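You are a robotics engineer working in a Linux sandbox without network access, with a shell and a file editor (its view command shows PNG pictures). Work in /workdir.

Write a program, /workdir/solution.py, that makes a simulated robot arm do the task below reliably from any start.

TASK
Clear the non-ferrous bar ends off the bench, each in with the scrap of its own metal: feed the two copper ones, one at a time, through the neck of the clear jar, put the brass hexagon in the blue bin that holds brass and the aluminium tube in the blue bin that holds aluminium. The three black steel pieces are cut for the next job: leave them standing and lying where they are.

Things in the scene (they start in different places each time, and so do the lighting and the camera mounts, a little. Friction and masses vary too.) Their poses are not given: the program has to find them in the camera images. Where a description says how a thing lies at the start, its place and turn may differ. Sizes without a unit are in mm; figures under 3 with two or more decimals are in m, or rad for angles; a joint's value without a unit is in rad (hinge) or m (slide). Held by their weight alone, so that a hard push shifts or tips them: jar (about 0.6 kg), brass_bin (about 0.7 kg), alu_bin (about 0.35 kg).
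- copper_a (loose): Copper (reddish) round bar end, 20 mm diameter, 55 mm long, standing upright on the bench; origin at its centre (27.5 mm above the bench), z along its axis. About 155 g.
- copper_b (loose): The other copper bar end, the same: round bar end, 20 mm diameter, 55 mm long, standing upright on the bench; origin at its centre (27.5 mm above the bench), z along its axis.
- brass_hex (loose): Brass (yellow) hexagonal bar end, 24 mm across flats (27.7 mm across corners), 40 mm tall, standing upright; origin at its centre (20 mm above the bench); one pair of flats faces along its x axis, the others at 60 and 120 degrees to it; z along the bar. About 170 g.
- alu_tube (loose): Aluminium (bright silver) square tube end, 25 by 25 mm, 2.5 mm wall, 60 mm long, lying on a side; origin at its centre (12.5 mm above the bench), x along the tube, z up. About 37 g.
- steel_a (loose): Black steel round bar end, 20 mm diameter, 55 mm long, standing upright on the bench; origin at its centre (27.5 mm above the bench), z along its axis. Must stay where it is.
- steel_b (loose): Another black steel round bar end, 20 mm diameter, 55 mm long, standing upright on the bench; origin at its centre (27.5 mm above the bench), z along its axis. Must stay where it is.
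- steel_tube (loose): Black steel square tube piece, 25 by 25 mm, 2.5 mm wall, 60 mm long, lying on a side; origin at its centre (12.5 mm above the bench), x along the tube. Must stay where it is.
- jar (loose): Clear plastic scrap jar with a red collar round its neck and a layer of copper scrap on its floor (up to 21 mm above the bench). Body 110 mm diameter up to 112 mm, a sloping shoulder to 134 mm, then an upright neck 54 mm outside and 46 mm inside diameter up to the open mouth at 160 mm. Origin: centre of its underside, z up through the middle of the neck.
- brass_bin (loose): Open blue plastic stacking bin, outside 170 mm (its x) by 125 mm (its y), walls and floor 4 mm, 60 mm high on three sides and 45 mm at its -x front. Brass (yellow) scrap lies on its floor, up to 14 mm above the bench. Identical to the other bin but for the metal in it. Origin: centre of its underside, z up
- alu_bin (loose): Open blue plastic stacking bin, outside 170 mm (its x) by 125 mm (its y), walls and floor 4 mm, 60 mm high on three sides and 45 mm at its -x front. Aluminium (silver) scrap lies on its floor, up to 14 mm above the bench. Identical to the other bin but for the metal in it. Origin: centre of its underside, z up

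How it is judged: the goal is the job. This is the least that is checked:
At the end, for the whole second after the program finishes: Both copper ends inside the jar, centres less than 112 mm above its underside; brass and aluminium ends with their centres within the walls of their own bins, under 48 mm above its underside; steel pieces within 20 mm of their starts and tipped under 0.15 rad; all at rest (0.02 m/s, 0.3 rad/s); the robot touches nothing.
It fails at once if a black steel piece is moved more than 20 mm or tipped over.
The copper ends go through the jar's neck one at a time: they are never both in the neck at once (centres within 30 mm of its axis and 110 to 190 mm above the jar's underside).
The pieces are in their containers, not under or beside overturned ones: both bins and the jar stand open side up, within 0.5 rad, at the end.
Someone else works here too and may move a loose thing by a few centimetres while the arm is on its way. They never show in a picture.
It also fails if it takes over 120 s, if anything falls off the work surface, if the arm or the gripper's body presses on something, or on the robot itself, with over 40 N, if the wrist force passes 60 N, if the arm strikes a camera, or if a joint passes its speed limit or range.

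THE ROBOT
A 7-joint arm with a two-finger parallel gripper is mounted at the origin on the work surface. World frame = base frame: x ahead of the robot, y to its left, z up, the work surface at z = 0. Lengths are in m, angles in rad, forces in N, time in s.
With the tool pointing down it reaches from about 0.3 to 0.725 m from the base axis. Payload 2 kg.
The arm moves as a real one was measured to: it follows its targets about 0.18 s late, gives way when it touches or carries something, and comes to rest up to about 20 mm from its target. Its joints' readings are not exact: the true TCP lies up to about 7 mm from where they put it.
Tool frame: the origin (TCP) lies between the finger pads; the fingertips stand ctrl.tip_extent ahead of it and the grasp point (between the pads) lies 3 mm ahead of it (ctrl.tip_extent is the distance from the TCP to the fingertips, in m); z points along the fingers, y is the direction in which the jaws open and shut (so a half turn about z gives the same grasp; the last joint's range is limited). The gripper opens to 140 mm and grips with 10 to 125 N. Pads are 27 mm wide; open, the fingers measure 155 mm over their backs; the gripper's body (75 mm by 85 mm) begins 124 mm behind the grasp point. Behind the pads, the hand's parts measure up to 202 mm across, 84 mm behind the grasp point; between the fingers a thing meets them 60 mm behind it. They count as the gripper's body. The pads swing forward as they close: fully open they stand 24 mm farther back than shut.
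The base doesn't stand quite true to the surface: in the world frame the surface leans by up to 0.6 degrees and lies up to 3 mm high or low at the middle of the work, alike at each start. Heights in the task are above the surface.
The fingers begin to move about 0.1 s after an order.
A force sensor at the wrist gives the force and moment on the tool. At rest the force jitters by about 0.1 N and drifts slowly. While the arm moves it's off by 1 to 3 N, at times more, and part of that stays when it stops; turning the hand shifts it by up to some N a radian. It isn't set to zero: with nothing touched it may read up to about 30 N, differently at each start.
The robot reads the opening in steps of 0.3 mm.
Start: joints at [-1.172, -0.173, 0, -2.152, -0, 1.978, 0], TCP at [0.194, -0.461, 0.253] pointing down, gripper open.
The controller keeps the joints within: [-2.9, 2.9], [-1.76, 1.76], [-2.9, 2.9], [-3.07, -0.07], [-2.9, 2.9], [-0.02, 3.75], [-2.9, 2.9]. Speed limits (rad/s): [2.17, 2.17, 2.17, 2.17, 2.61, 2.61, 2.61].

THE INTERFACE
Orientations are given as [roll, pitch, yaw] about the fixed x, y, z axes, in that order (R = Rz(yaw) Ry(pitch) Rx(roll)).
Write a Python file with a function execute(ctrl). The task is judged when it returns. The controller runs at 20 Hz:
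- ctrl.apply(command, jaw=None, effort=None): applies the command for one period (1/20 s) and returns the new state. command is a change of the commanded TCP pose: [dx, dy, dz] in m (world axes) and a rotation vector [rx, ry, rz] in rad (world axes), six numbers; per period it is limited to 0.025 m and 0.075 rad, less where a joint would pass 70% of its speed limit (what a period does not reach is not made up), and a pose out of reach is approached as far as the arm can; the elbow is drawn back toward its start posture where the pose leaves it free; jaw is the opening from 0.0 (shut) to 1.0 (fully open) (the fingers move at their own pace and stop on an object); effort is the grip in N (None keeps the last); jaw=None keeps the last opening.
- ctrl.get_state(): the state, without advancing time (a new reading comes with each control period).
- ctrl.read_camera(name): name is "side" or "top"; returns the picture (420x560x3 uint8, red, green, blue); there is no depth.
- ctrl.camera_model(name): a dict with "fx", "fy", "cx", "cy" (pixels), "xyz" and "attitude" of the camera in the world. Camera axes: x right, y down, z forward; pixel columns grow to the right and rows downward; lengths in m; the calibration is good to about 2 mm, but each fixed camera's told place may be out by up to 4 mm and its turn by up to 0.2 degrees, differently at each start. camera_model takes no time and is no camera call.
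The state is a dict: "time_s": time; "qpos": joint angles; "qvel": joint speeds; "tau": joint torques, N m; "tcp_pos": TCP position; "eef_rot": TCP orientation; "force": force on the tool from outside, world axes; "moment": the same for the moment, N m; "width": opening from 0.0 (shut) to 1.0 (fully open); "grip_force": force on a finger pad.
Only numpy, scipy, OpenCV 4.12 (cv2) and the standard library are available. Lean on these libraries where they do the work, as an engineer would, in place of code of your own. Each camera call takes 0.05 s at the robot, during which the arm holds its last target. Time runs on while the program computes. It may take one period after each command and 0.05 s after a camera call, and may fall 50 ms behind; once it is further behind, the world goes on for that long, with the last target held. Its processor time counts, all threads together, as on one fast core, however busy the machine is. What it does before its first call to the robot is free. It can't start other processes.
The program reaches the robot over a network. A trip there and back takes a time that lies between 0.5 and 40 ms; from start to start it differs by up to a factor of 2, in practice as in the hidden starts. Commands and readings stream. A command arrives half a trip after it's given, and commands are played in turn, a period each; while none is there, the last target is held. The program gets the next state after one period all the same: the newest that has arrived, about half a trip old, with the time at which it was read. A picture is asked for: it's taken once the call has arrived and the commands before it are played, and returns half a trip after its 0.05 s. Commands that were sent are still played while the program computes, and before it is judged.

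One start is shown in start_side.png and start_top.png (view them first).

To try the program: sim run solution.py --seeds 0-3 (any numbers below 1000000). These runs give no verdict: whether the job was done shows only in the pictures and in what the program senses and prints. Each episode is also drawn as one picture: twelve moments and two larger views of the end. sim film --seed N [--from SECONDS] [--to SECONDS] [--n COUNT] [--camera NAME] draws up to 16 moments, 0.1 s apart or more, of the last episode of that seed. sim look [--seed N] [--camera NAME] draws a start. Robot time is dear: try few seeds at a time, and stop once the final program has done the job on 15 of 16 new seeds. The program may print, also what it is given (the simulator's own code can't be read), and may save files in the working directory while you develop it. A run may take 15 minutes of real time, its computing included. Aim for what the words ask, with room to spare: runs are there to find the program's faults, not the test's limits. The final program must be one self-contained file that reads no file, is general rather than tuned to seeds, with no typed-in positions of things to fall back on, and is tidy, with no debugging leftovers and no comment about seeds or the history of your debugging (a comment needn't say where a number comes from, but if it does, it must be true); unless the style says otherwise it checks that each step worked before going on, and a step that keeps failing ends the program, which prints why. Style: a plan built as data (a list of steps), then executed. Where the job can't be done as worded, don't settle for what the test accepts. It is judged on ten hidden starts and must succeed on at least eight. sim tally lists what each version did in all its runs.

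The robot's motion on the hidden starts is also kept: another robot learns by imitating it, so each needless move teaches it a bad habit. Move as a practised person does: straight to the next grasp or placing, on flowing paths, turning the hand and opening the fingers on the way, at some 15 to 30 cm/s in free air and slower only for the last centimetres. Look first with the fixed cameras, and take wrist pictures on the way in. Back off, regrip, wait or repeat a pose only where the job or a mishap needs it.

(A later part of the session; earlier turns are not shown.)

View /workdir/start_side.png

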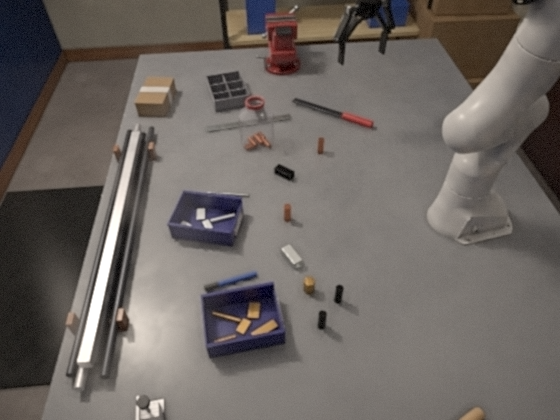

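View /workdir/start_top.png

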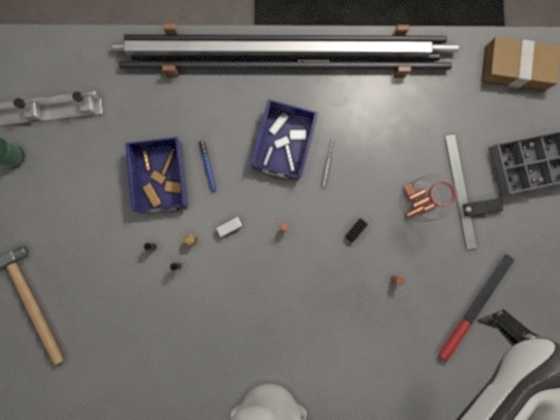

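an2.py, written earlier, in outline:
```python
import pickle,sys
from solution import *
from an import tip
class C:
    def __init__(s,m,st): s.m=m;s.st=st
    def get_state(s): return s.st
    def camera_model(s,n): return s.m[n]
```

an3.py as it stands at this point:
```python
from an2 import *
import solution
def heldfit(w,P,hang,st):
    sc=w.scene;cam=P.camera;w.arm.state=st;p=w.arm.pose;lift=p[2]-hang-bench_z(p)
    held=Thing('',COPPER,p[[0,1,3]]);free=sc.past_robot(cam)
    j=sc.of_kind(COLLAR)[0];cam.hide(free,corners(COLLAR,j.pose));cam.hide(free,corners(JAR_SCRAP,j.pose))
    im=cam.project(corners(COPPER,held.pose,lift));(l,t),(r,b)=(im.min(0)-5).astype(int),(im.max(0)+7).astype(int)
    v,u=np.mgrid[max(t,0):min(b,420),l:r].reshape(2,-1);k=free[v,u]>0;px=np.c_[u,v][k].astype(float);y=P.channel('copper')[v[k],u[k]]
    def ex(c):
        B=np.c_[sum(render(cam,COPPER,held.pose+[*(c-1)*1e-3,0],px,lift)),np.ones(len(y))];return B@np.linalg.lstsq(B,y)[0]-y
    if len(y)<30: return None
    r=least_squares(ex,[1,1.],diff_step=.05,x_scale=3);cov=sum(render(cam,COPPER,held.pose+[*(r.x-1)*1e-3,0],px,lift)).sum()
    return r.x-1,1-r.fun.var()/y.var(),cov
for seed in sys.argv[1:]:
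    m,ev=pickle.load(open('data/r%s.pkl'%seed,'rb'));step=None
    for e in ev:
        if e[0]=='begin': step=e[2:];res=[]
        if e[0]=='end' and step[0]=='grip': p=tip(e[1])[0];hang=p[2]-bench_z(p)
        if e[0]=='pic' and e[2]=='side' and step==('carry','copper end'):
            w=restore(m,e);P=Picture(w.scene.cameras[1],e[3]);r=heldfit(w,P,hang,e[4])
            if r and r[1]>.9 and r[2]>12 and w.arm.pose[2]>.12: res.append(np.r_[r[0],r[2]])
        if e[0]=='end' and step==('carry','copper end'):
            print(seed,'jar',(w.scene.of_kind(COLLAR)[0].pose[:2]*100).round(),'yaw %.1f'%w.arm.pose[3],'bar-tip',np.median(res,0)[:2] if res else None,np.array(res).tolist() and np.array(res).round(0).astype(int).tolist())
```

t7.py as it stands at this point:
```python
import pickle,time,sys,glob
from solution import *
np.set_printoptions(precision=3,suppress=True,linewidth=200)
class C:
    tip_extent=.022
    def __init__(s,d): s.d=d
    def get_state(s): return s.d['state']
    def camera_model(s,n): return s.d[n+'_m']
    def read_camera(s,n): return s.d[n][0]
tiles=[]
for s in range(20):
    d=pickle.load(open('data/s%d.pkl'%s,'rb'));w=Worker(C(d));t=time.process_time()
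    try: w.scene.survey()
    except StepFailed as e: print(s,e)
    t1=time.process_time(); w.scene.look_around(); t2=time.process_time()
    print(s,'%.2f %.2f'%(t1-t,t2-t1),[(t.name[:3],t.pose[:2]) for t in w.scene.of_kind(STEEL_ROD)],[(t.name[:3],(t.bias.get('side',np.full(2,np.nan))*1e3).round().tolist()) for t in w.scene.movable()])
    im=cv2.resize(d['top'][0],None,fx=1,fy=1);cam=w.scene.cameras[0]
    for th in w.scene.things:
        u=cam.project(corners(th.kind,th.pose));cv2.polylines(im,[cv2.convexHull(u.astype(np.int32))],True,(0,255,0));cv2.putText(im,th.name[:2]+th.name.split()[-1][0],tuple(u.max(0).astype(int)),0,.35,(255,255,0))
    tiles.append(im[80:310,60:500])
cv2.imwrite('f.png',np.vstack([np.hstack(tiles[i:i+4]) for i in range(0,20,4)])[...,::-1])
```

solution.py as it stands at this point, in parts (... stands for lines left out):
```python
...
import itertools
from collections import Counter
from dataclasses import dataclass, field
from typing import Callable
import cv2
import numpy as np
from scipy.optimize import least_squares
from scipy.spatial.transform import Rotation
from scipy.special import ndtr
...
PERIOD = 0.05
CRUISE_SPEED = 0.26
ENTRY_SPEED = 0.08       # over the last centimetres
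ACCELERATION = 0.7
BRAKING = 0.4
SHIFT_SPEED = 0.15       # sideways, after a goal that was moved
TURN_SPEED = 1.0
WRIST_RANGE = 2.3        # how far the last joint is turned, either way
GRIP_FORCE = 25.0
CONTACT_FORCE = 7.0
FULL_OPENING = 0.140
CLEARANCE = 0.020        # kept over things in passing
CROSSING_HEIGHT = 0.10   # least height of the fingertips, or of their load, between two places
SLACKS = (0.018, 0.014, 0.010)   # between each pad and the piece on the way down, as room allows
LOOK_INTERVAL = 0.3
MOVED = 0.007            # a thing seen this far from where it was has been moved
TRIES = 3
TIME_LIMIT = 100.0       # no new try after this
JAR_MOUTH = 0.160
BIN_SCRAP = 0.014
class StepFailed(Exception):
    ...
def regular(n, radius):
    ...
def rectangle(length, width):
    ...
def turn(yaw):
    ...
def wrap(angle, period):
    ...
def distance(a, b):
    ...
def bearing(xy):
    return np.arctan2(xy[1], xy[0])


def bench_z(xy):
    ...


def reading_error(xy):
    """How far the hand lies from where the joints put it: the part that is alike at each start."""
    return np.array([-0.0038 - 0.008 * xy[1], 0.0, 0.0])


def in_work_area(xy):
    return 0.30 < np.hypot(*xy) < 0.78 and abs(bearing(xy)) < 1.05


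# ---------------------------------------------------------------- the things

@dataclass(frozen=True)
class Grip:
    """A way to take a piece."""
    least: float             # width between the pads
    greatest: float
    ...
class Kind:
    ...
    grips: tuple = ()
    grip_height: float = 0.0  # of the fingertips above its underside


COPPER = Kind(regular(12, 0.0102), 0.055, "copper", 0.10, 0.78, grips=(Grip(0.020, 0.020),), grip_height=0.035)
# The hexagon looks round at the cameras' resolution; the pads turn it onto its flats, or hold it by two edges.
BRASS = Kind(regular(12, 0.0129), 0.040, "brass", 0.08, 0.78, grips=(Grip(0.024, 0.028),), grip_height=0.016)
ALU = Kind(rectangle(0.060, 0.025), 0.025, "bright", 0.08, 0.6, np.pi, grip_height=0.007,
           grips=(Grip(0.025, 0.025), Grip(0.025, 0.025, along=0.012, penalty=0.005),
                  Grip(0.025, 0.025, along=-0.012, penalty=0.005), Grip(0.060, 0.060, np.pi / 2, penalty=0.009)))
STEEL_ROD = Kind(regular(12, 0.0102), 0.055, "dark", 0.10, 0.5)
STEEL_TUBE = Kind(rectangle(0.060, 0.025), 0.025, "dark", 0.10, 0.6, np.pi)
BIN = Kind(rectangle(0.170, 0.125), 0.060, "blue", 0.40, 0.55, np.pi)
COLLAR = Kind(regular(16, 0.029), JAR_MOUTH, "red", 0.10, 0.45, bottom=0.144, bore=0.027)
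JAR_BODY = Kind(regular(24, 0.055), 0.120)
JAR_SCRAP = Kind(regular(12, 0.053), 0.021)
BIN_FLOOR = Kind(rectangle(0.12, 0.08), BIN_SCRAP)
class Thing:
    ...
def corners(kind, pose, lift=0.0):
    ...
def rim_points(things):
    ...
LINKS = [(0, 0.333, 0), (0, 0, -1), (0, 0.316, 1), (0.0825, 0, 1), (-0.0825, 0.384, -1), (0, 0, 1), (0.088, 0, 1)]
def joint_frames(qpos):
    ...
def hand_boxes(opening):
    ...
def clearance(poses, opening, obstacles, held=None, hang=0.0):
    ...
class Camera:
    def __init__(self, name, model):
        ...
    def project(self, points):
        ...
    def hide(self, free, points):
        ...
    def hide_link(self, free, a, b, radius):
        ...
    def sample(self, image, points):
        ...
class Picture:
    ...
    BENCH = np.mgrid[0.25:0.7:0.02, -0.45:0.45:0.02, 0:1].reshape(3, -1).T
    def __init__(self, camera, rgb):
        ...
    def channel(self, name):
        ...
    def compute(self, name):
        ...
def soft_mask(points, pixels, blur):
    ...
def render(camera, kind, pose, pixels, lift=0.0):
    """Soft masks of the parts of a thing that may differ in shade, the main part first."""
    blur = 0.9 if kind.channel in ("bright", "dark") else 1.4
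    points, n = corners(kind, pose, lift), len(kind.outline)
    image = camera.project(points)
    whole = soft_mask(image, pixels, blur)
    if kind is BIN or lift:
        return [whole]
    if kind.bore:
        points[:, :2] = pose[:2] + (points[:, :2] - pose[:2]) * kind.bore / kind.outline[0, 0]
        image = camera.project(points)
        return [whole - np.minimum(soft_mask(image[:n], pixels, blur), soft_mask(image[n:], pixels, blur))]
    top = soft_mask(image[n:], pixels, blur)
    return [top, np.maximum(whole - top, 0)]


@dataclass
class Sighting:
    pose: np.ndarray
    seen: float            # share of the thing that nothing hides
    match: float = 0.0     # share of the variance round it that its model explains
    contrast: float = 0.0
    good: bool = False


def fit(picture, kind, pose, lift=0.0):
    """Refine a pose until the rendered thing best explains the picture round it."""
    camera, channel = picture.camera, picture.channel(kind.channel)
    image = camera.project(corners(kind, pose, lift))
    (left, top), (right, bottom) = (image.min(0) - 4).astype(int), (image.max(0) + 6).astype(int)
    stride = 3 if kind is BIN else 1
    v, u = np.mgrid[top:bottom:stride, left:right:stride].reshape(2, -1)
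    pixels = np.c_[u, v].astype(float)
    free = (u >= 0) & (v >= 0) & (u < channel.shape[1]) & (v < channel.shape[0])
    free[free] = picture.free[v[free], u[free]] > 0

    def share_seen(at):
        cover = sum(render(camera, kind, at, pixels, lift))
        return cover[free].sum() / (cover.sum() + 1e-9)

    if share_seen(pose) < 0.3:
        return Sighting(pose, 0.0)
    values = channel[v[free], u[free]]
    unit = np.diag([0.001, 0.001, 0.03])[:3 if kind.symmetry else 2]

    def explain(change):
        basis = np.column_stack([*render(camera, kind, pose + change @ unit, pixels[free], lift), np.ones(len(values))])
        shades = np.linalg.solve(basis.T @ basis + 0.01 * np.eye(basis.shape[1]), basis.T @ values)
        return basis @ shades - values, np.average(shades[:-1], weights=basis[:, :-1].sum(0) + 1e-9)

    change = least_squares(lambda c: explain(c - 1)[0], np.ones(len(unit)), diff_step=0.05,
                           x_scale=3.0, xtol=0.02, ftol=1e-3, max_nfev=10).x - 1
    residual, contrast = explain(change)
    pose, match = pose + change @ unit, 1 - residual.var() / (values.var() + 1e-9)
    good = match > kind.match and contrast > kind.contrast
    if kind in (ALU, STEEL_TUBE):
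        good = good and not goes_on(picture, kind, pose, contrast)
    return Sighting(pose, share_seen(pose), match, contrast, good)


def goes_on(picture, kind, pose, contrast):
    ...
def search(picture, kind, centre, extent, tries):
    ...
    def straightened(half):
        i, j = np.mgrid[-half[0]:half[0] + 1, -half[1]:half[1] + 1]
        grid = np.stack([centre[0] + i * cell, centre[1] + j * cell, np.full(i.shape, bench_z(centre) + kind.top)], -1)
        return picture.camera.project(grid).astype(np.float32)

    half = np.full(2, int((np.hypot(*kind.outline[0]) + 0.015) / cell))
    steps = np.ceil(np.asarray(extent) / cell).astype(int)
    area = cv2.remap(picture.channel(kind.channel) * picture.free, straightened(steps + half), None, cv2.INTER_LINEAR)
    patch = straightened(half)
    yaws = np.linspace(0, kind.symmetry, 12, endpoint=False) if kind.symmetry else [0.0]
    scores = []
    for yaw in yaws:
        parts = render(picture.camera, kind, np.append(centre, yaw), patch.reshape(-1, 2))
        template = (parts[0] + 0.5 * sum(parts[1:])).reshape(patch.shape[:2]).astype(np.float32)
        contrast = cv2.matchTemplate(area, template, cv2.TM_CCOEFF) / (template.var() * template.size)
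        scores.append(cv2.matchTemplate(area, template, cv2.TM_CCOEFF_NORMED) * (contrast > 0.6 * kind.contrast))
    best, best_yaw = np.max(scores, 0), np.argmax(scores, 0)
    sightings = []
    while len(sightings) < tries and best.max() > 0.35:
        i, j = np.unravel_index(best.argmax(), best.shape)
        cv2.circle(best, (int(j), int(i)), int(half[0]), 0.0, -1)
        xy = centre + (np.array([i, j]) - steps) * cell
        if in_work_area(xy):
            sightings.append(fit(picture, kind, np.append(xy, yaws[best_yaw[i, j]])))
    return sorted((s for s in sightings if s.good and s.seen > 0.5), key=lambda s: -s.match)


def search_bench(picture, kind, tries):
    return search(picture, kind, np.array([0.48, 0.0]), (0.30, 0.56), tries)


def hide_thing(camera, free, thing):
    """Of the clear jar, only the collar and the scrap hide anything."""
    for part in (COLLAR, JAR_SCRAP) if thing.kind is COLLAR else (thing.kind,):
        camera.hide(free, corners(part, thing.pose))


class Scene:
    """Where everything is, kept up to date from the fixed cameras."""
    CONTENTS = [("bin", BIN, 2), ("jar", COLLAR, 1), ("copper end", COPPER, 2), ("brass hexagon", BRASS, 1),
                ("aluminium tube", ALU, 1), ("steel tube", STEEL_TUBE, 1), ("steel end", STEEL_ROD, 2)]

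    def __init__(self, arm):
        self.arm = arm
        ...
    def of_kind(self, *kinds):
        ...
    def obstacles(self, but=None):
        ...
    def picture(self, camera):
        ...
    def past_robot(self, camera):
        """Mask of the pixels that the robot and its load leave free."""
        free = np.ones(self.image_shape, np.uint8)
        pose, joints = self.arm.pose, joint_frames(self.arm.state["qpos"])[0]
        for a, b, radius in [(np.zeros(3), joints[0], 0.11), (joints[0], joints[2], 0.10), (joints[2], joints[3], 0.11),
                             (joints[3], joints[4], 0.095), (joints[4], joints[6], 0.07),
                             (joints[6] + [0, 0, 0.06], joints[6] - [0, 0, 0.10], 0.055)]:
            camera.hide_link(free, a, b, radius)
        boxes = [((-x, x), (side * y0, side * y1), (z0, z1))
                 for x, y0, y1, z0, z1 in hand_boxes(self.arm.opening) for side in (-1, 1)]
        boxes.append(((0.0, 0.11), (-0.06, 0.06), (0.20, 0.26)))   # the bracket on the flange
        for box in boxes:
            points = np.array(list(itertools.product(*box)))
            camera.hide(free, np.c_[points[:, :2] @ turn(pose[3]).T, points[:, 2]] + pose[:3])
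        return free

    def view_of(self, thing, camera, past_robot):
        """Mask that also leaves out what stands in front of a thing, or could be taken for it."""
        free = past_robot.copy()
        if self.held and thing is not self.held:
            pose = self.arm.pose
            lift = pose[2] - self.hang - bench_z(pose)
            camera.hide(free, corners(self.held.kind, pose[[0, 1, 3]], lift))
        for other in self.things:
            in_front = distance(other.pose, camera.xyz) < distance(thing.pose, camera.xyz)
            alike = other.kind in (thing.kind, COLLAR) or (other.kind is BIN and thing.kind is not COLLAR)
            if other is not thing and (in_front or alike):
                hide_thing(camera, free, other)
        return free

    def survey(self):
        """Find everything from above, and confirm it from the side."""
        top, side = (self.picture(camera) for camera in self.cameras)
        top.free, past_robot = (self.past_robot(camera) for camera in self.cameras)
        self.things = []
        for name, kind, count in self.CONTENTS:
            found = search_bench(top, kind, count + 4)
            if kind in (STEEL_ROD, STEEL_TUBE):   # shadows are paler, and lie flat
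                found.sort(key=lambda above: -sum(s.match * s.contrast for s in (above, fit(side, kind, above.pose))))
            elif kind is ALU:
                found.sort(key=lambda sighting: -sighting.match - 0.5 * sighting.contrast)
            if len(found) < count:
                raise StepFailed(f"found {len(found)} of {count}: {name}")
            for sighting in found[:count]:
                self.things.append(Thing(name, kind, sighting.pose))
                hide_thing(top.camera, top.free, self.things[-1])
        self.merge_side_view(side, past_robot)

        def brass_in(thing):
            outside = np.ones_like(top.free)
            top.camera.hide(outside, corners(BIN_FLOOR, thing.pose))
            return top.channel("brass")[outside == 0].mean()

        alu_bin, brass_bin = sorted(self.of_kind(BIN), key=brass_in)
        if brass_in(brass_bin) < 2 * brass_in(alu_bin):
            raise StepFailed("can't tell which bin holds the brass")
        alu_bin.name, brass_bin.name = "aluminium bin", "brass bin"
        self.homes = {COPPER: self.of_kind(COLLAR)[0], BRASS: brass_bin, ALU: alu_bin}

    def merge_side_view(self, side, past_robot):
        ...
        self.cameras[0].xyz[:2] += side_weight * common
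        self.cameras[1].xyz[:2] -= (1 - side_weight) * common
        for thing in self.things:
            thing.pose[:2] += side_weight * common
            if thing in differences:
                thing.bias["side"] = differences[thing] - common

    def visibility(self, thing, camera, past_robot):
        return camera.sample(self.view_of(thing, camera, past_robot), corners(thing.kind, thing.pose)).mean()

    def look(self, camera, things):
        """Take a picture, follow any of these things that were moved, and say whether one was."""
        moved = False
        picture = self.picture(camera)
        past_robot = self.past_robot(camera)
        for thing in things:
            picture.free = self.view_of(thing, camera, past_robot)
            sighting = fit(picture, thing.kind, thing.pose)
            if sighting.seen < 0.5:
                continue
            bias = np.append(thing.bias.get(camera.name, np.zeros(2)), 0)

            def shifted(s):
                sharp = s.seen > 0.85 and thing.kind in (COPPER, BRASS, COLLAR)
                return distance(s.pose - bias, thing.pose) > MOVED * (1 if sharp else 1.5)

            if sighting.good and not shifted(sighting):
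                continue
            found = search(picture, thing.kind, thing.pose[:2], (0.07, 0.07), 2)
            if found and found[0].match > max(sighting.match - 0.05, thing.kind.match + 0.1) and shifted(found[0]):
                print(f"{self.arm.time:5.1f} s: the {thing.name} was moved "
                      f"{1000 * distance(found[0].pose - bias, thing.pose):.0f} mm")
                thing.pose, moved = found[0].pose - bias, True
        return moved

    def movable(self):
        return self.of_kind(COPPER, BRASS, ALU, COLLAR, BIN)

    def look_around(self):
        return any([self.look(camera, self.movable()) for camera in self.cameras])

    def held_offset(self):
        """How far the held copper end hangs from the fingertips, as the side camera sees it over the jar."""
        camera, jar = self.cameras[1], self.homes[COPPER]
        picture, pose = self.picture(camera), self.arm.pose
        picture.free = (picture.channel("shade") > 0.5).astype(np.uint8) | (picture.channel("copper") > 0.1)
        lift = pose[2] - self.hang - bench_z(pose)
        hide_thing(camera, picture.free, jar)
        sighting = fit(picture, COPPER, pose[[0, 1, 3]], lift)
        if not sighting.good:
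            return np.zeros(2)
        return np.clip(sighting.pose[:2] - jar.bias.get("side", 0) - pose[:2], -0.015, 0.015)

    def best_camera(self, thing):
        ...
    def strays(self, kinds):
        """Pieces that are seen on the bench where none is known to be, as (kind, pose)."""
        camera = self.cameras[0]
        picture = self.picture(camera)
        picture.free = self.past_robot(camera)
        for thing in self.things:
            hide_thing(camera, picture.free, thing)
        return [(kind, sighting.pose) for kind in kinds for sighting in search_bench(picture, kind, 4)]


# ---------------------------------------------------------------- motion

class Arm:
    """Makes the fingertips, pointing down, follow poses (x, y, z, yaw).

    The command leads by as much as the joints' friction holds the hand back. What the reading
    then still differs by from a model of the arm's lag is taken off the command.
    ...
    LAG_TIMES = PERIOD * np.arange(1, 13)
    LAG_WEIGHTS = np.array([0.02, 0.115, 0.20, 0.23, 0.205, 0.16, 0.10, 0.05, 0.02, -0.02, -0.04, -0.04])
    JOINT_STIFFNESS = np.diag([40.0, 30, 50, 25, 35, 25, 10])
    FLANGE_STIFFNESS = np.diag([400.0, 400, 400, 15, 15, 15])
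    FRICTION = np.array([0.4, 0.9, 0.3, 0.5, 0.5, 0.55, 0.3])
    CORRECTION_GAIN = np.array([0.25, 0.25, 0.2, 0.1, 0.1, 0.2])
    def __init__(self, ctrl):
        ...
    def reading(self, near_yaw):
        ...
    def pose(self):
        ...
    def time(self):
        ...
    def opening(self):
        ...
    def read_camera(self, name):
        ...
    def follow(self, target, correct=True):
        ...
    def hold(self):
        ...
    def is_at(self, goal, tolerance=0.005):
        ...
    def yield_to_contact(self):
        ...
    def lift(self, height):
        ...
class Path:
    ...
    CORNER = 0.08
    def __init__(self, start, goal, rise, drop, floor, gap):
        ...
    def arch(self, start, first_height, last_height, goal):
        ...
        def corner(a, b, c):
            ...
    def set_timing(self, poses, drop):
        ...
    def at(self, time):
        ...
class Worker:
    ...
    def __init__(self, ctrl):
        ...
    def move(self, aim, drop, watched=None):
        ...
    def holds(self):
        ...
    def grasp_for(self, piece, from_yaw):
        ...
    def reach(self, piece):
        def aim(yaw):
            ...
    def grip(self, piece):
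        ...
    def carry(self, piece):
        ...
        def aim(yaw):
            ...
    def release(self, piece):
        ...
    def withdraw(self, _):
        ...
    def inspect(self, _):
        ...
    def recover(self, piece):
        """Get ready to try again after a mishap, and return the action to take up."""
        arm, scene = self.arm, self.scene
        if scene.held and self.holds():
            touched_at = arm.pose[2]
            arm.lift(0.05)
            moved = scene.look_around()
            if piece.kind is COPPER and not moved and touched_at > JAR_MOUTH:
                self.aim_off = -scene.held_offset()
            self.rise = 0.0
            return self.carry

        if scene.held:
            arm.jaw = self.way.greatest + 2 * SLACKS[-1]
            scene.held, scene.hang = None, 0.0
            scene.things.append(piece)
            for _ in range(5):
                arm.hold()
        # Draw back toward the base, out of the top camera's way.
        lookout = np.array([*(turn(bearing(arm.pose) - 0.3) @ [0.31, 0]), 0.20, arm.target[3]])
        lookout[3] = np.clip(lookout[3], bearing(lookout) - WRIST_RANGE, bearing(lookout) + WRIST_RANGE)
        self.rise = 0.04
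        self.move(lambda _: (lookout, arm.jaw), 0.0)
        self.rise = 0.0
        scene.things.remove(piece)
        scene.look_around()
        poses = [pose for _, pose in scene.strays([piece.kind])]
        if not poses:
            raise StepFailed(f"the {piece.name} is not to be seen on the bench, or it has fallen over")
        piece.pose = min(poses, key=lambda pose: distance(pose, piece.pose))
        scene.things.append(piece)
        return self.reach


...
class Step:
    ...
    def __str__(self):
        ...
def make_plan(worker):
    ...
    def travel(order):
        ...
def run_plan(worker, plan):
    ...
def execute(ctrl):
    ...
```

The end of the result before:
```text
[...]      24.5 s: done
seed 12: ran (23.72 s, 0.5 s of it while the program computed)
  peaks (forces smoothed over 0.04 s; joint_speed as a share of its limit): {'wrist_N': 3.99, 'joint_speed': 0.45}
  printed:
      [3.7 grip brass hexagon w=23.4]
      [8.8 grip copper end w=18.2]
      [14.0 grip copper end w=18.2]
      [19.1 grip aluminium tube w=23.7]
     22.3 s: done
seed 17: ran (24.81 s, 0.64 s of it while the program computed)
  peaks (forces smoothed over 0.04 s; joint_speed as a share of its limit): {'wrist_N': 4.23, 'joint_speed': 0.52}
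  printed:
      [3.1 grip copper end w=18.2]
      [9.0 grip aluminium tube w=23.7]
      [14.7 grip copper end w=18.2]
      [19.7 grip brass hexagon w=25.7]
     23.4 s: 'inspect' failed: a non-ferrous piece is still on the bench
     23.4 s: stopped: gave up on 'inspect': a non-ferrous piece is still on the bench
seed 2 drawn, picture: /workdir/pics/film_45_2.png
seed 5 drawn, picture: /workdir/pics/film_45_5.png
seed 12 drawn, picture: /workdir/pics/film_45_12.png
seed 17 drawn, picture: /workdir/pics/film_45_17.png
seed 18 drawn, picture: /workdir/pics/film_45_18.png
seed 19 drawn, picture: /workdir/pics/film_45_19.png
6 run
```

```bash
cd /workdir; cat > t9.py <<'E'
from an2 import *
tiles=[]
def tile(im,cam,pose,txt):
    u=cam.project([*pose[:2],.02]).astype(int);o=u-30;Z=5
    t=cv2.warpAffine(im,np.array([[Z,0,-o[0]*Z+2],[0,Z,-o[1]*Z+2]],float),(60*Z,60*Z),flags=cv2.INTER_CUBIC)
    cv2.polylines(t,[((cam.project(corners(ALU,pose)[4:])-o)*Z+2).astype(np.int32)],True,(0,255,0));cv2.putText(t,txt,(3,14),0,.5,(255,255,0));tiles.append(t)
for s in (2,5,17):
    m,ev=pickle.load(open('data/r%s.pkl'%s,'rb'));e=[e for e in ev if e[0]=='pic'][-1];w=restore(m,e);sc=w.scene;cam=sc.cameras[0];P=Picture(cam,e[3]);P.free=sc.past_robot(cam)
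    for t in sc.things: hide_thing(cam,P.free,t)
    for k in (COPPER,BRASS,ALU):
        for x in search_bench(P,k,4): tile(e[3],cam,x.pose,'%d %s %.2f %.2f %.2f'%(s,k.channel,x.match,x.contrast,x.seen))
exec(open('t7.py').read().split('tiles=[]')[0])
for s in range(20):
    d=pickle.load(open('data/s%d.pkl'%s,'rb'));w=Worker(C(d));sc=w.scene;sc.survey();t=sc.of_kind(ALU)[0]
    for cam in sc.cameras:
        if cam.name=='top' and s not in (6,11,18,8): continue
        P=sc.picture(cam);P.free=sc.view_of(t,cam,sc.past_robot(cam));x=fit(P,ALU,t.pose);tile(d[cam.name][0],cam,x.pose,'%d %s %.2f %.2f d%.0f %d'%(s,cam.name,x.match,x.contrast,distance(x.pose,t.pose)*1e3,x.good))
while len(tiles)%6: tiles.append(tiles[0]*0)
cv2.imwrite('g.png',np.vstack([np.hstack(tiles[i:i+6]) for i in range(0,len(tiles),6)])[...,::-1])
E
python3 t9.py
```

View /workdir/g.png

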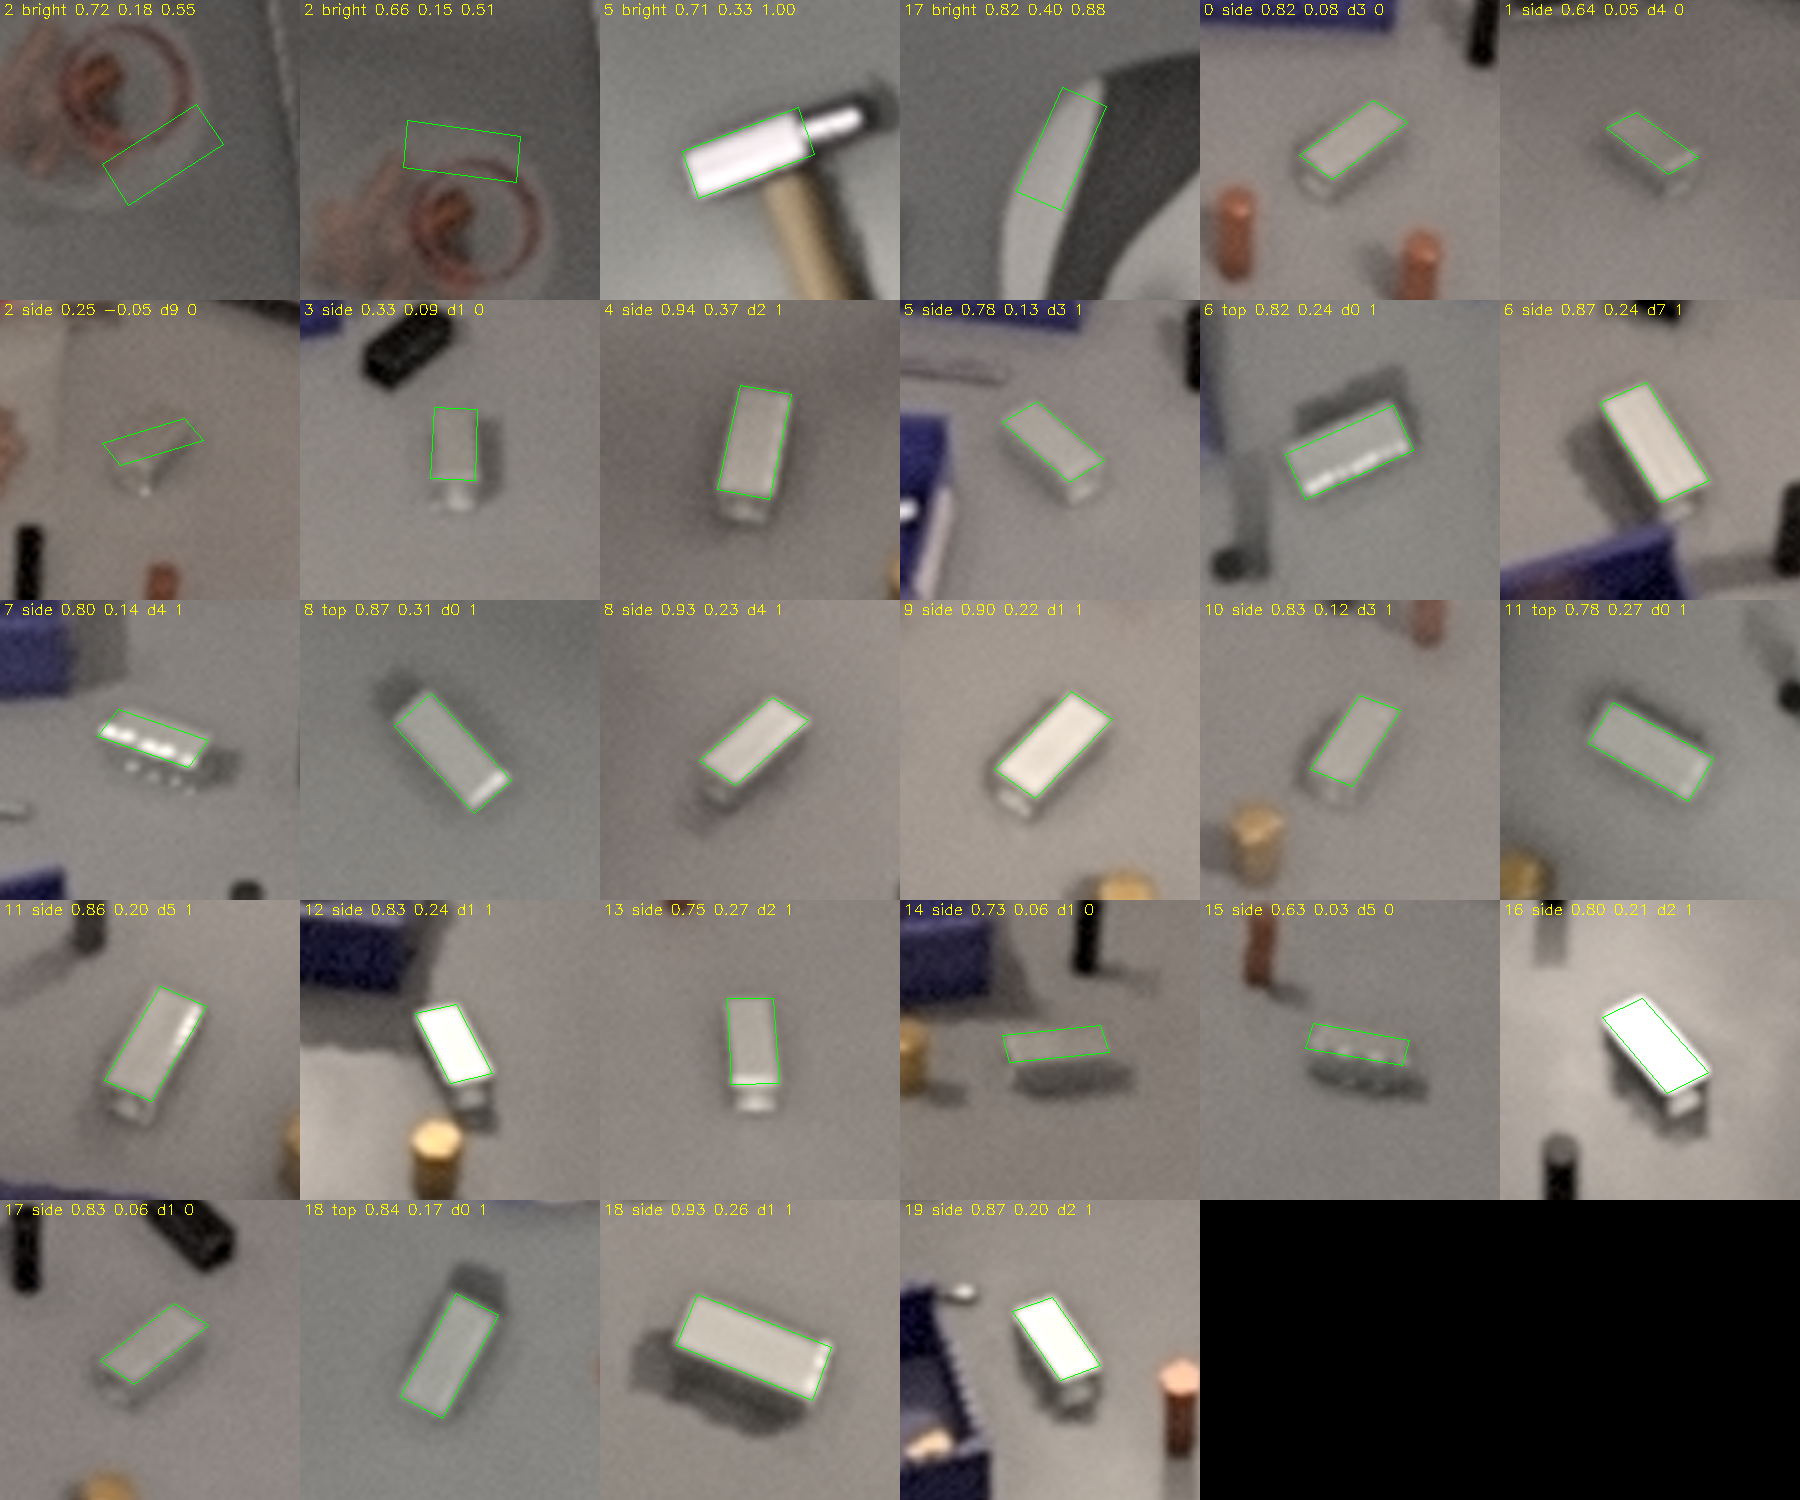

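```bash
cd /workdir; python3 - <<'E'
s=open('solution.py').read()
def rep(a,b):
    global s
    assert s.count(a)==1,a
    s=s.replace(a,b)
def between(a,b,new):
    global s
    i=s.index(a);j=s.index(b,i) if b else len(s);s=s[:i]+new+s[j:]
between("def in_work_area","# ---------------------------------------------------------------- the things",'''def in_work_area(xy, margin):
    """The part of the bench in front of the robot that the hand can reach."""
    return 0.30 < np.hypot(*xy) < 0.725 + margin and xy[0] > 0.2 and abs(xy[1]) < 0.48 + margin


''')
rep("if in_work_area(xy):","if in_work_area(xy, 0.06 if kind in (BIN, COLLAR) else 0.0):")
rep("    return np.arctan2(xy[1], xy[0])","    return np.arctan2(xy[1], xy[0])")
between("def hide_thing","class Scene",'''def hide_thing(camera, free, thing, sought):
    """Leave a thing out while another kind is sought. The clear jar lets colours through, but not brightness."""
    parts = (thing.kind,)
    if thing.kind is COLLAR:
        parts += (JAR_BODY,) if sought is ALU else (JAR_SCRAP,)
    for part in parts:
        camera.hide(free, corners(part, thing.pose))


''')
rep("hide_thing(camera, free, other)","hide_thing(camera, free, other, thing.kind)")
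rep("hide_thing(camera, picture.free, jar)","hide_thing(camera, picture.free, jar, COPPER)")
rep("0.120)","0.125)")
rep("(joints[3], joints[4], 0.095)","(joints[3], joints[4], 0.12)")
rep("np.average(shades[:-1], weights=basis[:, :-1].sum(0) + 1e-9)","max(shades[0], np.average(shades[:-1], weights=basis[:, :-1].sum(0) + 1e-9))")
rep('''diff_step=0.05,
                           x_scale=3.0, xtol=0.02, ftol=1e-3, max_nfev=10)''','''bounds=(-20, 20),
                           diff_step=0.05, x_scale=3.0, xtol=0.02, ftol=1e-4, max_nfev=12)''')
between("    def survey(self):","    def visibility",'''    def unexplained(self, picture, past_robot, kind, tries):
        """Sightings of a kind anywhere on the bench, away from the things that are known."""
        picture.free = past_robot.copy()
        for thing in self.things:
            hide_thing(picture.camera, picture.free, thing, kind)
        return search(picture, kind, np.array([0.48, 0.0]), (0.30, 0.54), tries)

    def survey(self):
        """Find everything from above, and confirm it from the side."""
        top, side = (self.picture(camera) for camera in self.cameras)
        top_free, side_free = (self.past_robot(camera) for camera in self.cameras)
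        for name, kind, count in self.CONTENTS:
            found = self.unexplained(top, top_free, kind, count + 4)
            if kind in (STEEL_ROD, STEEL_TUBE):   # shadows are paler, and lie flat
                found.sort(key=lambda above: -sum(s.match * s.contrast for s in (above, fit(side, kind, above.pose))))
            elif kind is ALU:
                found.sort(key=lambda sighting: -sighting.match - 0.5 * sighting.contrast)
            if len(found) < count:
                raise StepFailed(f"found {len(found)} of {count}: {name}")
            self.things += [Thing(name, kind, sighting.pose) for sighting in found[:count]]
        self.merge_side_view(side, side_free)
        self.assign_homes(top)

    def merge_side_view(self, side, past_robot):
        """Both cameras' told places are a little out: meet in between, and note what the side one still differs by."""
        def differences(things):
            for thing in things:
                side.free = self.view_of(thing, side.camera, past_robot)
                sighting = fit(side, thing.kind, thing.pose)
                if sighting.good and sighting.match > thing.kind.match + SURE and sighting.seen > 0.85:
                    yield thing, sighting.pose[:2] - thing.pose[:2]

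        sharp = [difference for _, difference in differences(self.of_kind(COPPER, BRASS, COLLAR))]
        common = np.median(sharp, axis=0) if sharp else np.zeros(2)
        side_weight = np.array([0.5, 0.3])   # the side camera judges y at a slant, so less well
        self.cameras[0].xyz[:2] += side_weight * common
        self.cameras[1].xyz[:2] -= (1 - side_weight) * common
        for thing in self.things:
            thing.pose[:2] += side_weight * common
        for thing, difference in differences(self.movable()):
            thing.bias["side"] = difference

    def assign_homes(self, top):
        def brass_in(thing):
            outside = np.ones_like(top.free)
            top.camera.hide(outside, corners(BIN_FLOOR, thing.pose))
            return top.channel("brass")[outside == 0].mean()

        alu_bin, brass_bin = sorted(self.of_kind(BIN), key=brass_in)
        if brass_in(brass_bin) < 2 * brass_in(alu_bin):
            raise StepFailed("can't tell which bin holds the brass")
        alu_bin.name, brass_bin.name = "aluminium bin", "brass bin"
        self.homes = {COPPER: self.of_kind(COLLAR)[0], BRASS: brass_bin, ALU: alu_bin}

''')
between("def search_bench","def hide_thing","")
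between("    def look(self","    def movable",'''    def look(self, camera, things):
        """Take a picture, follow any of these things that were moved, and say whether one was."""
        picture, moved = self.picture(camera), False
        past_robot = self.past_robot(camera)
        for thing in things:
            picture.free = self.view_of(thing, camera, past_robot)
            pose = self.new_place(thing, picture)
            if pose is not None:
                print(f"{self.arm.time:5.1f} s: the {thing.name} was moved {1000 * distance(pose, thing.pose):.0f} mm")
                thing.pose, moved = pose, True
        return moved

    @staticmethod
    def new_place(thing, picture):
        """Where a thing is now, if the picture leaves no doubt that it was moved."""
        kind, name = thing.kind, picture.camera.name
        if kind is ALU and name == "side" and name not in thing.bias:
            return None   # from the side, in some lights, it is as grey as the bench
        bias = np.append(thing.bias.get(name, np.zeros(2)), 0)

        def shifted(sighting):
            sharp = sighting.seen > 0.85 and kind in (COPPER, BRASS, COLLAR)
            return distance(sighting.pose - bias, thing.pose) > MOVED * (1 if sharp else 1.5)

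        here = fit(picture, kind, thing.pose + bias)
        if here.seen < 0.5 or (here.good and not shifted(here)):
            return None
        for sighting in search(picture, kind, thing.pose[:2], (0.07, 0.07), 2)[:1]:
            if sighting.is_sure(kind) and sighting.match > here.match - 0.05 and shifted(sighting):
                return sighting.pose - bias
        return None

''')
between("        camera = self.cameras[0]\n        picture = self.picture(camera)\n        picture.free = self.past_robot","# ---------------------------------------------------------------- motion",'''        picture = self.picture(self.cameras[0])
        past_robot = self.past_robot(picture.camera)
        return [sighting.pose for kind in kinds for sighting in self.unexplained(picture, past_robot, kind, 4)
                if sighting.is_sure(kind)]


''')
rep('where none is known to be, as (kind, pose)."""','where none is known to be."""')
rep('"""Pieces that are seen','"""Poses of pieces that are seen')
rep("poses = [pose for _, pose in scene.strays([piece.kind])]","poses = scene.strays([piece.kind])")
rep("    good: bool = False\n",'''    good: bool = False

    def is_sure(self, kind):
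        return self.good and self.match > kind.match + 0.1 and self.seen > (0.85 if kind is ALU else 0.5)
''')
rep("sighting.good and sighting.match > thing.kind.match + SURE and","sighting.is_sure(thing.kind) and")
rep('"bright", 0.08, 0.6','"bright", 0.12, 0.63')
open('solution.py','w').write(s)
E
cat > replay.py <<'E'
import pickle,sys,time
from solution import *
from an2 import C,KN
np.set_printoptions(precision=1,suppress=True,linewidth=200)
for seed in sys.argv[1:]:
    m,ev=pickle.load(open('data/r%s.pkl'%seed,'rb'));pics=[e for e in ev if e[0]=='pic'];c=C(m,pics[0][1]);w=Worker(c);sc=w.scene
    c.read_camera=lambda n:pics[n=='side'][3];sc.survey();print('seed',seed,[t.name for t in sc.movable() if 'side' not in t.bias]);worst=0
    for e in pics[2:]:
        c.st=w.arm.state=e[1];c.read_camera=lambda n:e[3]
        names=[n for n,p in e[5]]
        for k in (COPPER,BRASS,ALU):
            have=sc.of_kind(k);rec=[p for n,p in e[5] if KN[n] is k]
            if len(have)>len(rec): gone=min(have,key=lambda t:distance(t.pose,w.arm.pose));sc.things.remove(gone)
        sc.held=gone if e[6] else None;sc.hang=sc.held.kind.grip_height if sc.held else 0
        t=time.process_time();sc.look(sc.cameras[e[2]=='side'],sc.movable());worst=max(worst,time.process_time()-t)
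    print('   strays',[p[:2].tolist() for p in sc.strays((COPPER,BRASS,ALU))] if e[2]=='top' else '', 'worst %.3f'%worst)
E
export OMP_NUM_THREADS=1; python3 t7.py | cut -c1-330 | sed 's/array//g'; python3 replay.py 0 1 2 3 5 12 17 18 19; python3 an2.py 2 5 12 17 18 19 | grep lateral;  python3 an3.py 2 5 12 17 18 19
```

```text
0 0.40 0.06 [('ste', ([ 0.373, -0.155])), ('ste', ([0.442, 0.196]))] [('alu', [-2.0, 6.0]), ('bra', [-4.0, 2.0]), ('jar', [-2.0, -3.0]), ('cop', [0.0, 1.0]), ('cop', [0.0, 0.0]), ('bra', [nan, nan]), ('alu', [1.0, 3.0])]
1 0.39 0.06 [('ste', ([0.417, 0.239])), ('ste', ([ 0.493, -0.094]))] [('alu', [-2.0, -6.0]), ('bra', [-2.0, -0.0]), ('jar', [-1.0, -1.0]), ('cop', [0.0, -0.0]), ('cop', [1.0, 0.0]), ('bra', [-0.0, 2.0]), ('alu', [nan, nan])]
2 0.46 0.05 [('ste', ([ 0.481, -0.221])), ('ste', ([0.41, 0.29]))] [('bra', [-4.0, 2.0]), ('alu', [-1.0, -3.0]), ('jar', [-0.0, 1.0]), ('cop', [-1.0, -1.0]), ('cop', [1.0, -2.0]), ('bra', [1.0, 2.0]), ('alu', [nan, nan])]
3 0.43 0.05 [('ste', ([0.349, 0.321])), ('ste', ([0.521, 0.081]))] [('bra', [-2.0, 3.0]), ('alu', [-0.0, 2.0]), ('jar', [0.0, -1.0]), ('cop', [-0.0, 1.0]), ('cop', [0.0, 2.0]), ('bra', [-1.0, -6.0]), ('alu', [nan, nan])]
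4 0.36 0.06 [('ste', ([0.389, 0.356])), ('ste', ([ 0.403, -0.344]))] [('alu', [-6.0, -6.0]), ('bra', [-4.0, -0.0]), ('jar', [-0.0, -0.0]), ('cop', [0.0, 0.0]), ('cop', [0.0, -1.0]), ('bra', [-2.0, 1.0]), ('alu', [-2.0, 1.0])]
5 0.44 0.06 [('ste', ([0.384, 0.272])), ('ste', ([ 0.447, -0.132]))] [('bra', [0.0, 6.0]), ('alu', [-1.0, 2.0]), ('jar', [-3.0, -2.0]), ('cop', [-0.0, 3.0]), ('cop', [1.0, -2.0]), ('bra', [0.0, 2.0]), ('alu', [-0.0, 3.0])]
6 0.36 0.06 [('ste', ([0.408, 0.249])), ('ste', ([ 0.361, -0.31 ]))] [('bra', [2.0, -6.0]), ('alu', [0.0, -2.0]), ('jar', [-1.0, -2.0]), ('cop', [2.0, 1.0]), ('cop', [1.0, 1.0]), ('bra', [-0.0, 3.0]), ('alu', [5.0, 5.0])]
7 0.46 0.05 [('ste', ([ 0.444, -0.023])), ('ste', ([ 0.391, -0.157]))] [('alu', [-1.0, 3.0]), ('bra', [-0.0, -0.0]), ('jar', [-0.0, -3.0]), ('cop', [0.0, 1.0]), ('cop', [-0.0, 2.0]), ('bra', [0.0, -1.0]), ('alu', [4.0, 2.0])]
8 0.37 0.06 [('ste', ([0.367, 0.151])), ('ste', ([ 0.355, -0.232]))] [('bra', [1.0, 1.0]), ('alu', [-1.0, -5.0]), ('jar', [1.0, -3.0]), ('cop', [0.0, 0.0]), ('cop', [-1.0, -0.0]), ('bra', [-0.0, 1.0]), ('alu', [3.0, 3.0])]
9 0.41 0.05 [('ste', ([ 0.387, -0.322])), ('ste', ([0.382, 0.337]))] [('alu', [-1.0, 7.0]), ('bra', [-5.0, -4.0]), ('jar', [-1.0, -0.0]), ('cop', [1.0, 2.0]), ('cop', [0.0, 0.0]), ('bra', [-0.0, -0.0]), ('alu', [1.0, -1.0])]
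10 0.36 0.06 [('ste', ([0.385, 0.207])), ('ste', ([ 0.514, -0.129]))] [('alu', [-0.0, 1.0]), ('bra', [-2.0, 1.0]), ('jar', [-2.0, -4.0]), ('cop', [-0.0, -1.0]), ('cop', [0.0, 1.0]), ('bra', [0.0, 3.0]), ('alu', [2.0, 2.0])]
11 0.37 0.07 [('ste', ([ 0.409, -0.304])), ('ste', ([0.483, 0.119]))] [('bra', [-1.0, -2.0]), ('alu', [-3.0, 1.0]), ('jar', [-0.0, -0.0]), ('cop', [0.0, 0.0]), ('cop', [-1.0, -6.0]), ('bra', [0.0, 4.0]), ('alu', [0.0, 5.0])]
12 0.42 0.08 [('ste', ([0.361, 0.321])), ('ste', ([0.503, 0.107]))] [('bra', [-1.0, -2.0]), ('alu', [1.0, 2.0]), ('jar', [0.0, -1.0]), ('cop', [-2.0, -0.0]), ('cop', [nan, nan]), ('bra', [-0.0, 1.0]), ('alu', [-0.0, 1.0])]
13 0.35 0.06 [('ste', ([ 0.411, -0.282])), ('ste', ([0.373, 0.318]))] [('alu', [-3.0, 4.0]), ('bra', [-2.0, -1.0]), ('jar', [1.0, 0.0]), ('cop', [0.0, -0.0]), ('cop', [-0.0, 0.0]), ('bra', [-0.0, 1.0]), ('alu', [-0.0, 1.0])]
14 0.35 0.05 [('ste', ([0.342, 0.315])), ('ste', ([ 0.357, -0.318]))] [('bra', [0.0, 1.0]), ('alu', [-0.0, -6.0]), ('jar', [-2.0, -3.0]), ('cop', [0.0, -0.0]), ('cop', [0.0, -0.0]), ('bra', [-0.0, 1.0]), ('alu', [1.0, 0.0])]
15 0.36 0.05 [('ste', ([0.379, 0.223])), ('ste', ([ 0.482, -0.09 ]))] [('bra', [1.0, -5.0]), ('alu', [-4.0, -0.0]), ('jar', [-2.0, -1.0]), ('cop', [1.0, 1.0]), ('cop', [-1.0, -2.0]), ('bra', [1.0, 2.0]), ('alu', [nan, nan])]
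16 0.36 0.06 [('ste', ([0.478, 0.114])), ('ste', ([ 0.455, -0.099]))] [('alu', [-2.0, -3.0]), ('bra', [-3.0, 1.0]), ('jar', [-0.0, -3.0]), ('cop', [0.0, 0.0]), ('cop', [1.0, -0.0]), ('bra', [-1.0, 2.0]), ('alu', [0.0, 3.0])]
17 0.35 0.06 [('ste', ([ 0.512, -0.139])), ('ste', ([0.388, 0.32 ]))] [('bra', [-1.0, 3.0]), ('alu', [-1.0, -4.0]), ('jar', [-1.0, -1.0]), ('cop', [-0.0, 1.0]), ('cop', [0.0, -8.0]), ('bra', [0.0, 2.0]), ('alu', [-0.0, 0.0])]
18 0.40 0.07 [('ste', ([ 0.443, -0.017])), ('ste', ([ 0.381, -0.341]))] [('alu', [-1.0, 3.0]), ('bra', [-2.0, -7.0]), ('jar', [-1.0, -3.0]), ('cop', [0.0, 0.0]), ('cop', [0.0, -0.0]), ('bra', [-0.0, 2.0]), ('alu', [-1.0, 1.0])]
19 0.38 0.06 [('ste', ([0.449, 0.104])), ('ste', ([ 0.407, -0.317]))] [('alu', [-0.0, -2.0]), ('bra', [-0.0, 1.0]), ('jar', [-1.0, -4.0]), ('cop', [-0.0, -3.0]), ('cop', [0.0, 3.0]), ('bra', [1.0, 2.0]), ('alu', [1.0, 2.0])]
seed 0 ['brass hexagon']
   strays  worst 0.059
seed 1 ['aluminium tube']
   strays  worst 0.038
seed 2 ['aluminium tube']
  1.8 s: the copper end was moved 19 mm
   strays [] worst 0.055
seed 3 ['aluminium tube']
  6.6 s: the copper end was moved 25 mm
   strays  worst 0.051
seed 5 []
   strays [] worst 0.039
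seed 12 ['copper end']
   strays [] worst 0.056
seed 17 []
   strays [] worst 0.036
seed 18 []
  3.3 s: the copper end was moved 34 mm
   strays [] worst 0.044
seed 19 []
   strays [] worst 0.038
2 ('reach', 'aluminium tube') lateral err at entry [ 0.4 -0.3] end [ 1.6 -0.4  4.4]
2 ('reach', 'copper end') lateral err at entry [-1.4  0.5] end [ 2.  -0.4  2.6]
2 ('carry', 'copper end') lateral err at entry [ 3.  -0.7] end [ 4.  -0.3  4.4]
2 ('reach', 'copper end') lateral err at entry [-2.2  0.2] end [-0.2  0.3  2.4]
2 ('carry', 'copper end') lateral err at entry [ 2.5 -1.1] end [ 4.3 -2.9  4.9]
2 ('reach', 'brass hexagon') lateral err at entry [ 0.7 -1. ] end [3.1 0.2 3.4]
5 ('reach', 'copper end') lateral err at entry [-0.2 -0.2] end [ 2.5 -0.8  3.2]
5 ('carry', 'copper end') lateral err at entry [ 9.4 -0.6] end [11.4  2.9  0.7]
5 ('reach', 'copper end') lateral err at entry [0.4 0.8] end [ 3.1 -0.6  3.1]
5 ('carry', 'copper end') lateral err at entry [8.4 0.8] end [11.8  1.5  2.1]
5 ('reach', 'brass hexagon') lateral err at entry [-1.3  1.4] end [ 1.9 -2.1  3.5]
5 ('reach', 'aluminium tube') lateral err at entry [0.  1.7] end [1.2 0.5 3.6]
12 ('reach', 'brass hexagon') lateral err at entry [ 3.2 -0.1] end [5.7 1.6 3.2]
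12 ('reach', 'copper end') lateral err at entry [ 1.7 -4. ] end [ 2.9 -2.   2.7]
12 ('carry', 'copper end') lateral err at entry [5.6 0.1] end [7.4 0.3 3.8]
12 ('reach', 'copper end') lateral err at entry [-1.3  1.4] end [ 1.  -0.5  4.7]
12 ('carry', 'copper end') lateral err at entry [ 4.  -1.1] end [ 7.9 -1.6  4.2]
12 ('reach', 'aluminium tube') lateral err at entry [-0.   0.5] end [0.5 0.2 3.1]
17 ('reach', 'copper end') lateral err at entry [1.1 2.2] end [ 2.1 -3.1  4.4]
17 ('carry', 'copper end') lateral err at entry [ 6.5 -2.4] end [ 7.4 -2.3  3.9]
17 ('reach', 'aluminium tube') lateral err at entry [-1.2  1.5] end [-0.5  1.7  3.5]
17 ('reach', 'copper end') lateral err at entry [-3.5 -4.6] end [ 1.  -0.6  0.1]
17 ('carry', 'copper end') lateral err at entry [6.1 0.9] end [8.8 1.  4.4]
17 ('reach', 'brass hexagon') lateral err at entry [-3.8 -1. ] end [ 0.4 -0.9  4.1]
18 ('reach', 'brass hexagon') lateral err at entry [ 2.  -0.2] end [4.3 0.3 3.8]
18 ('reach', 'copper end') lateral err at entry [-0.1 -8.2] end [ 1.9 -2.7  0.8]
18 ('carry', 'copper end') lateral err at entry [6.8 1.2] end [8.8 0.7 4.1]
18 ('reach', 'copper end') lateral err at entry [-1.9 -1.5] end [ 1.4 -1.   2.8]
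18 ('carry', 'copper end') lateral err at entry [ 5.7 -1.6] end [ 9.  -0.3  2.8]
18 ('reach', 'aluminium tube') lateral err at entry [ 7.  -2.6] end [ 7.8 -1.6  4.6]
19 ('reach', 'copper end') lateral err at entry [3.4 0.1] end [5.9 1.2 2.9]
19 ('carry', 'copper end') lateral err at entry [4.  0.6] end [ 5.6 -1.8  2.5]
19 ('reach', 'aluminium tube') lateral err at entry [0.7 1.5] end [1.6 0.6 3. ]
19 ('reach', 'copper end') lateral err at entry [ 2.5 -8.5] end [ 4.3 -4.1  1. ]
19 ('carry', 'copper end') lateral err at entry [4.4 0.3] end [6.4 0.5 4.5]
19 ('reach', 'brass hexagon') lateral err at entry [-2.  -0.3] end [ 2.2 -1.4  3.7]
2 jar [ 51. -35.] yaw -0.6 bar-tip None []
2 jar [ 51. -35.] yaw -0.6 bar-tip [8.3 6.7] [[8, 7, 61]]
5 jar [55. 44.] yaw -0.7 bar-tip [ 4.  -3.2] [[3, -3, 46], [4, -3, 33], [4, -3, 31]]
5 jar [55. 44.] yaw -0.7 bar-tip [2.  0.5] [[1, 0, 47], [2, 0, 51], [2, 1, 49]]
12 jar [65. -4.] yaw -0.4 bar-tip [3.2 4.3] [[3, 4, 33]]
12 jar [65. -4.] yaw -0.1 bar-tip [4.5 7.9] [[4, 10, 74], [5, 6, 72]]
17 jar [68.  4.] yaw -1.9 bar-tip None []
17 jar [68.  4.] yaw -1.7 bar-tip [-2.3  4. ] [[-2, 2, 127], [-3, 6, 97]]
18 jar [68.  6.] yaw -1.2 bar-tip [-0.8  5.2] [[-1, 5, 128], [0, 6, 130]]
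18 jar [68.  6.] yaw -1.2 bar-tip [0.1 4.1] [[0, 4, 109], [0, 5, 127]]
19 jar [ 62. -27.] yaw -1.2 bar-tip [1.6 3.4] [[2, 3, 74], [2, 3, 82], [4, 5, 25]]
19 jar [ 62. -27.] yaw 0.4 bar-tip [ 0.7 11.2] [[1, 11, 45]]
```

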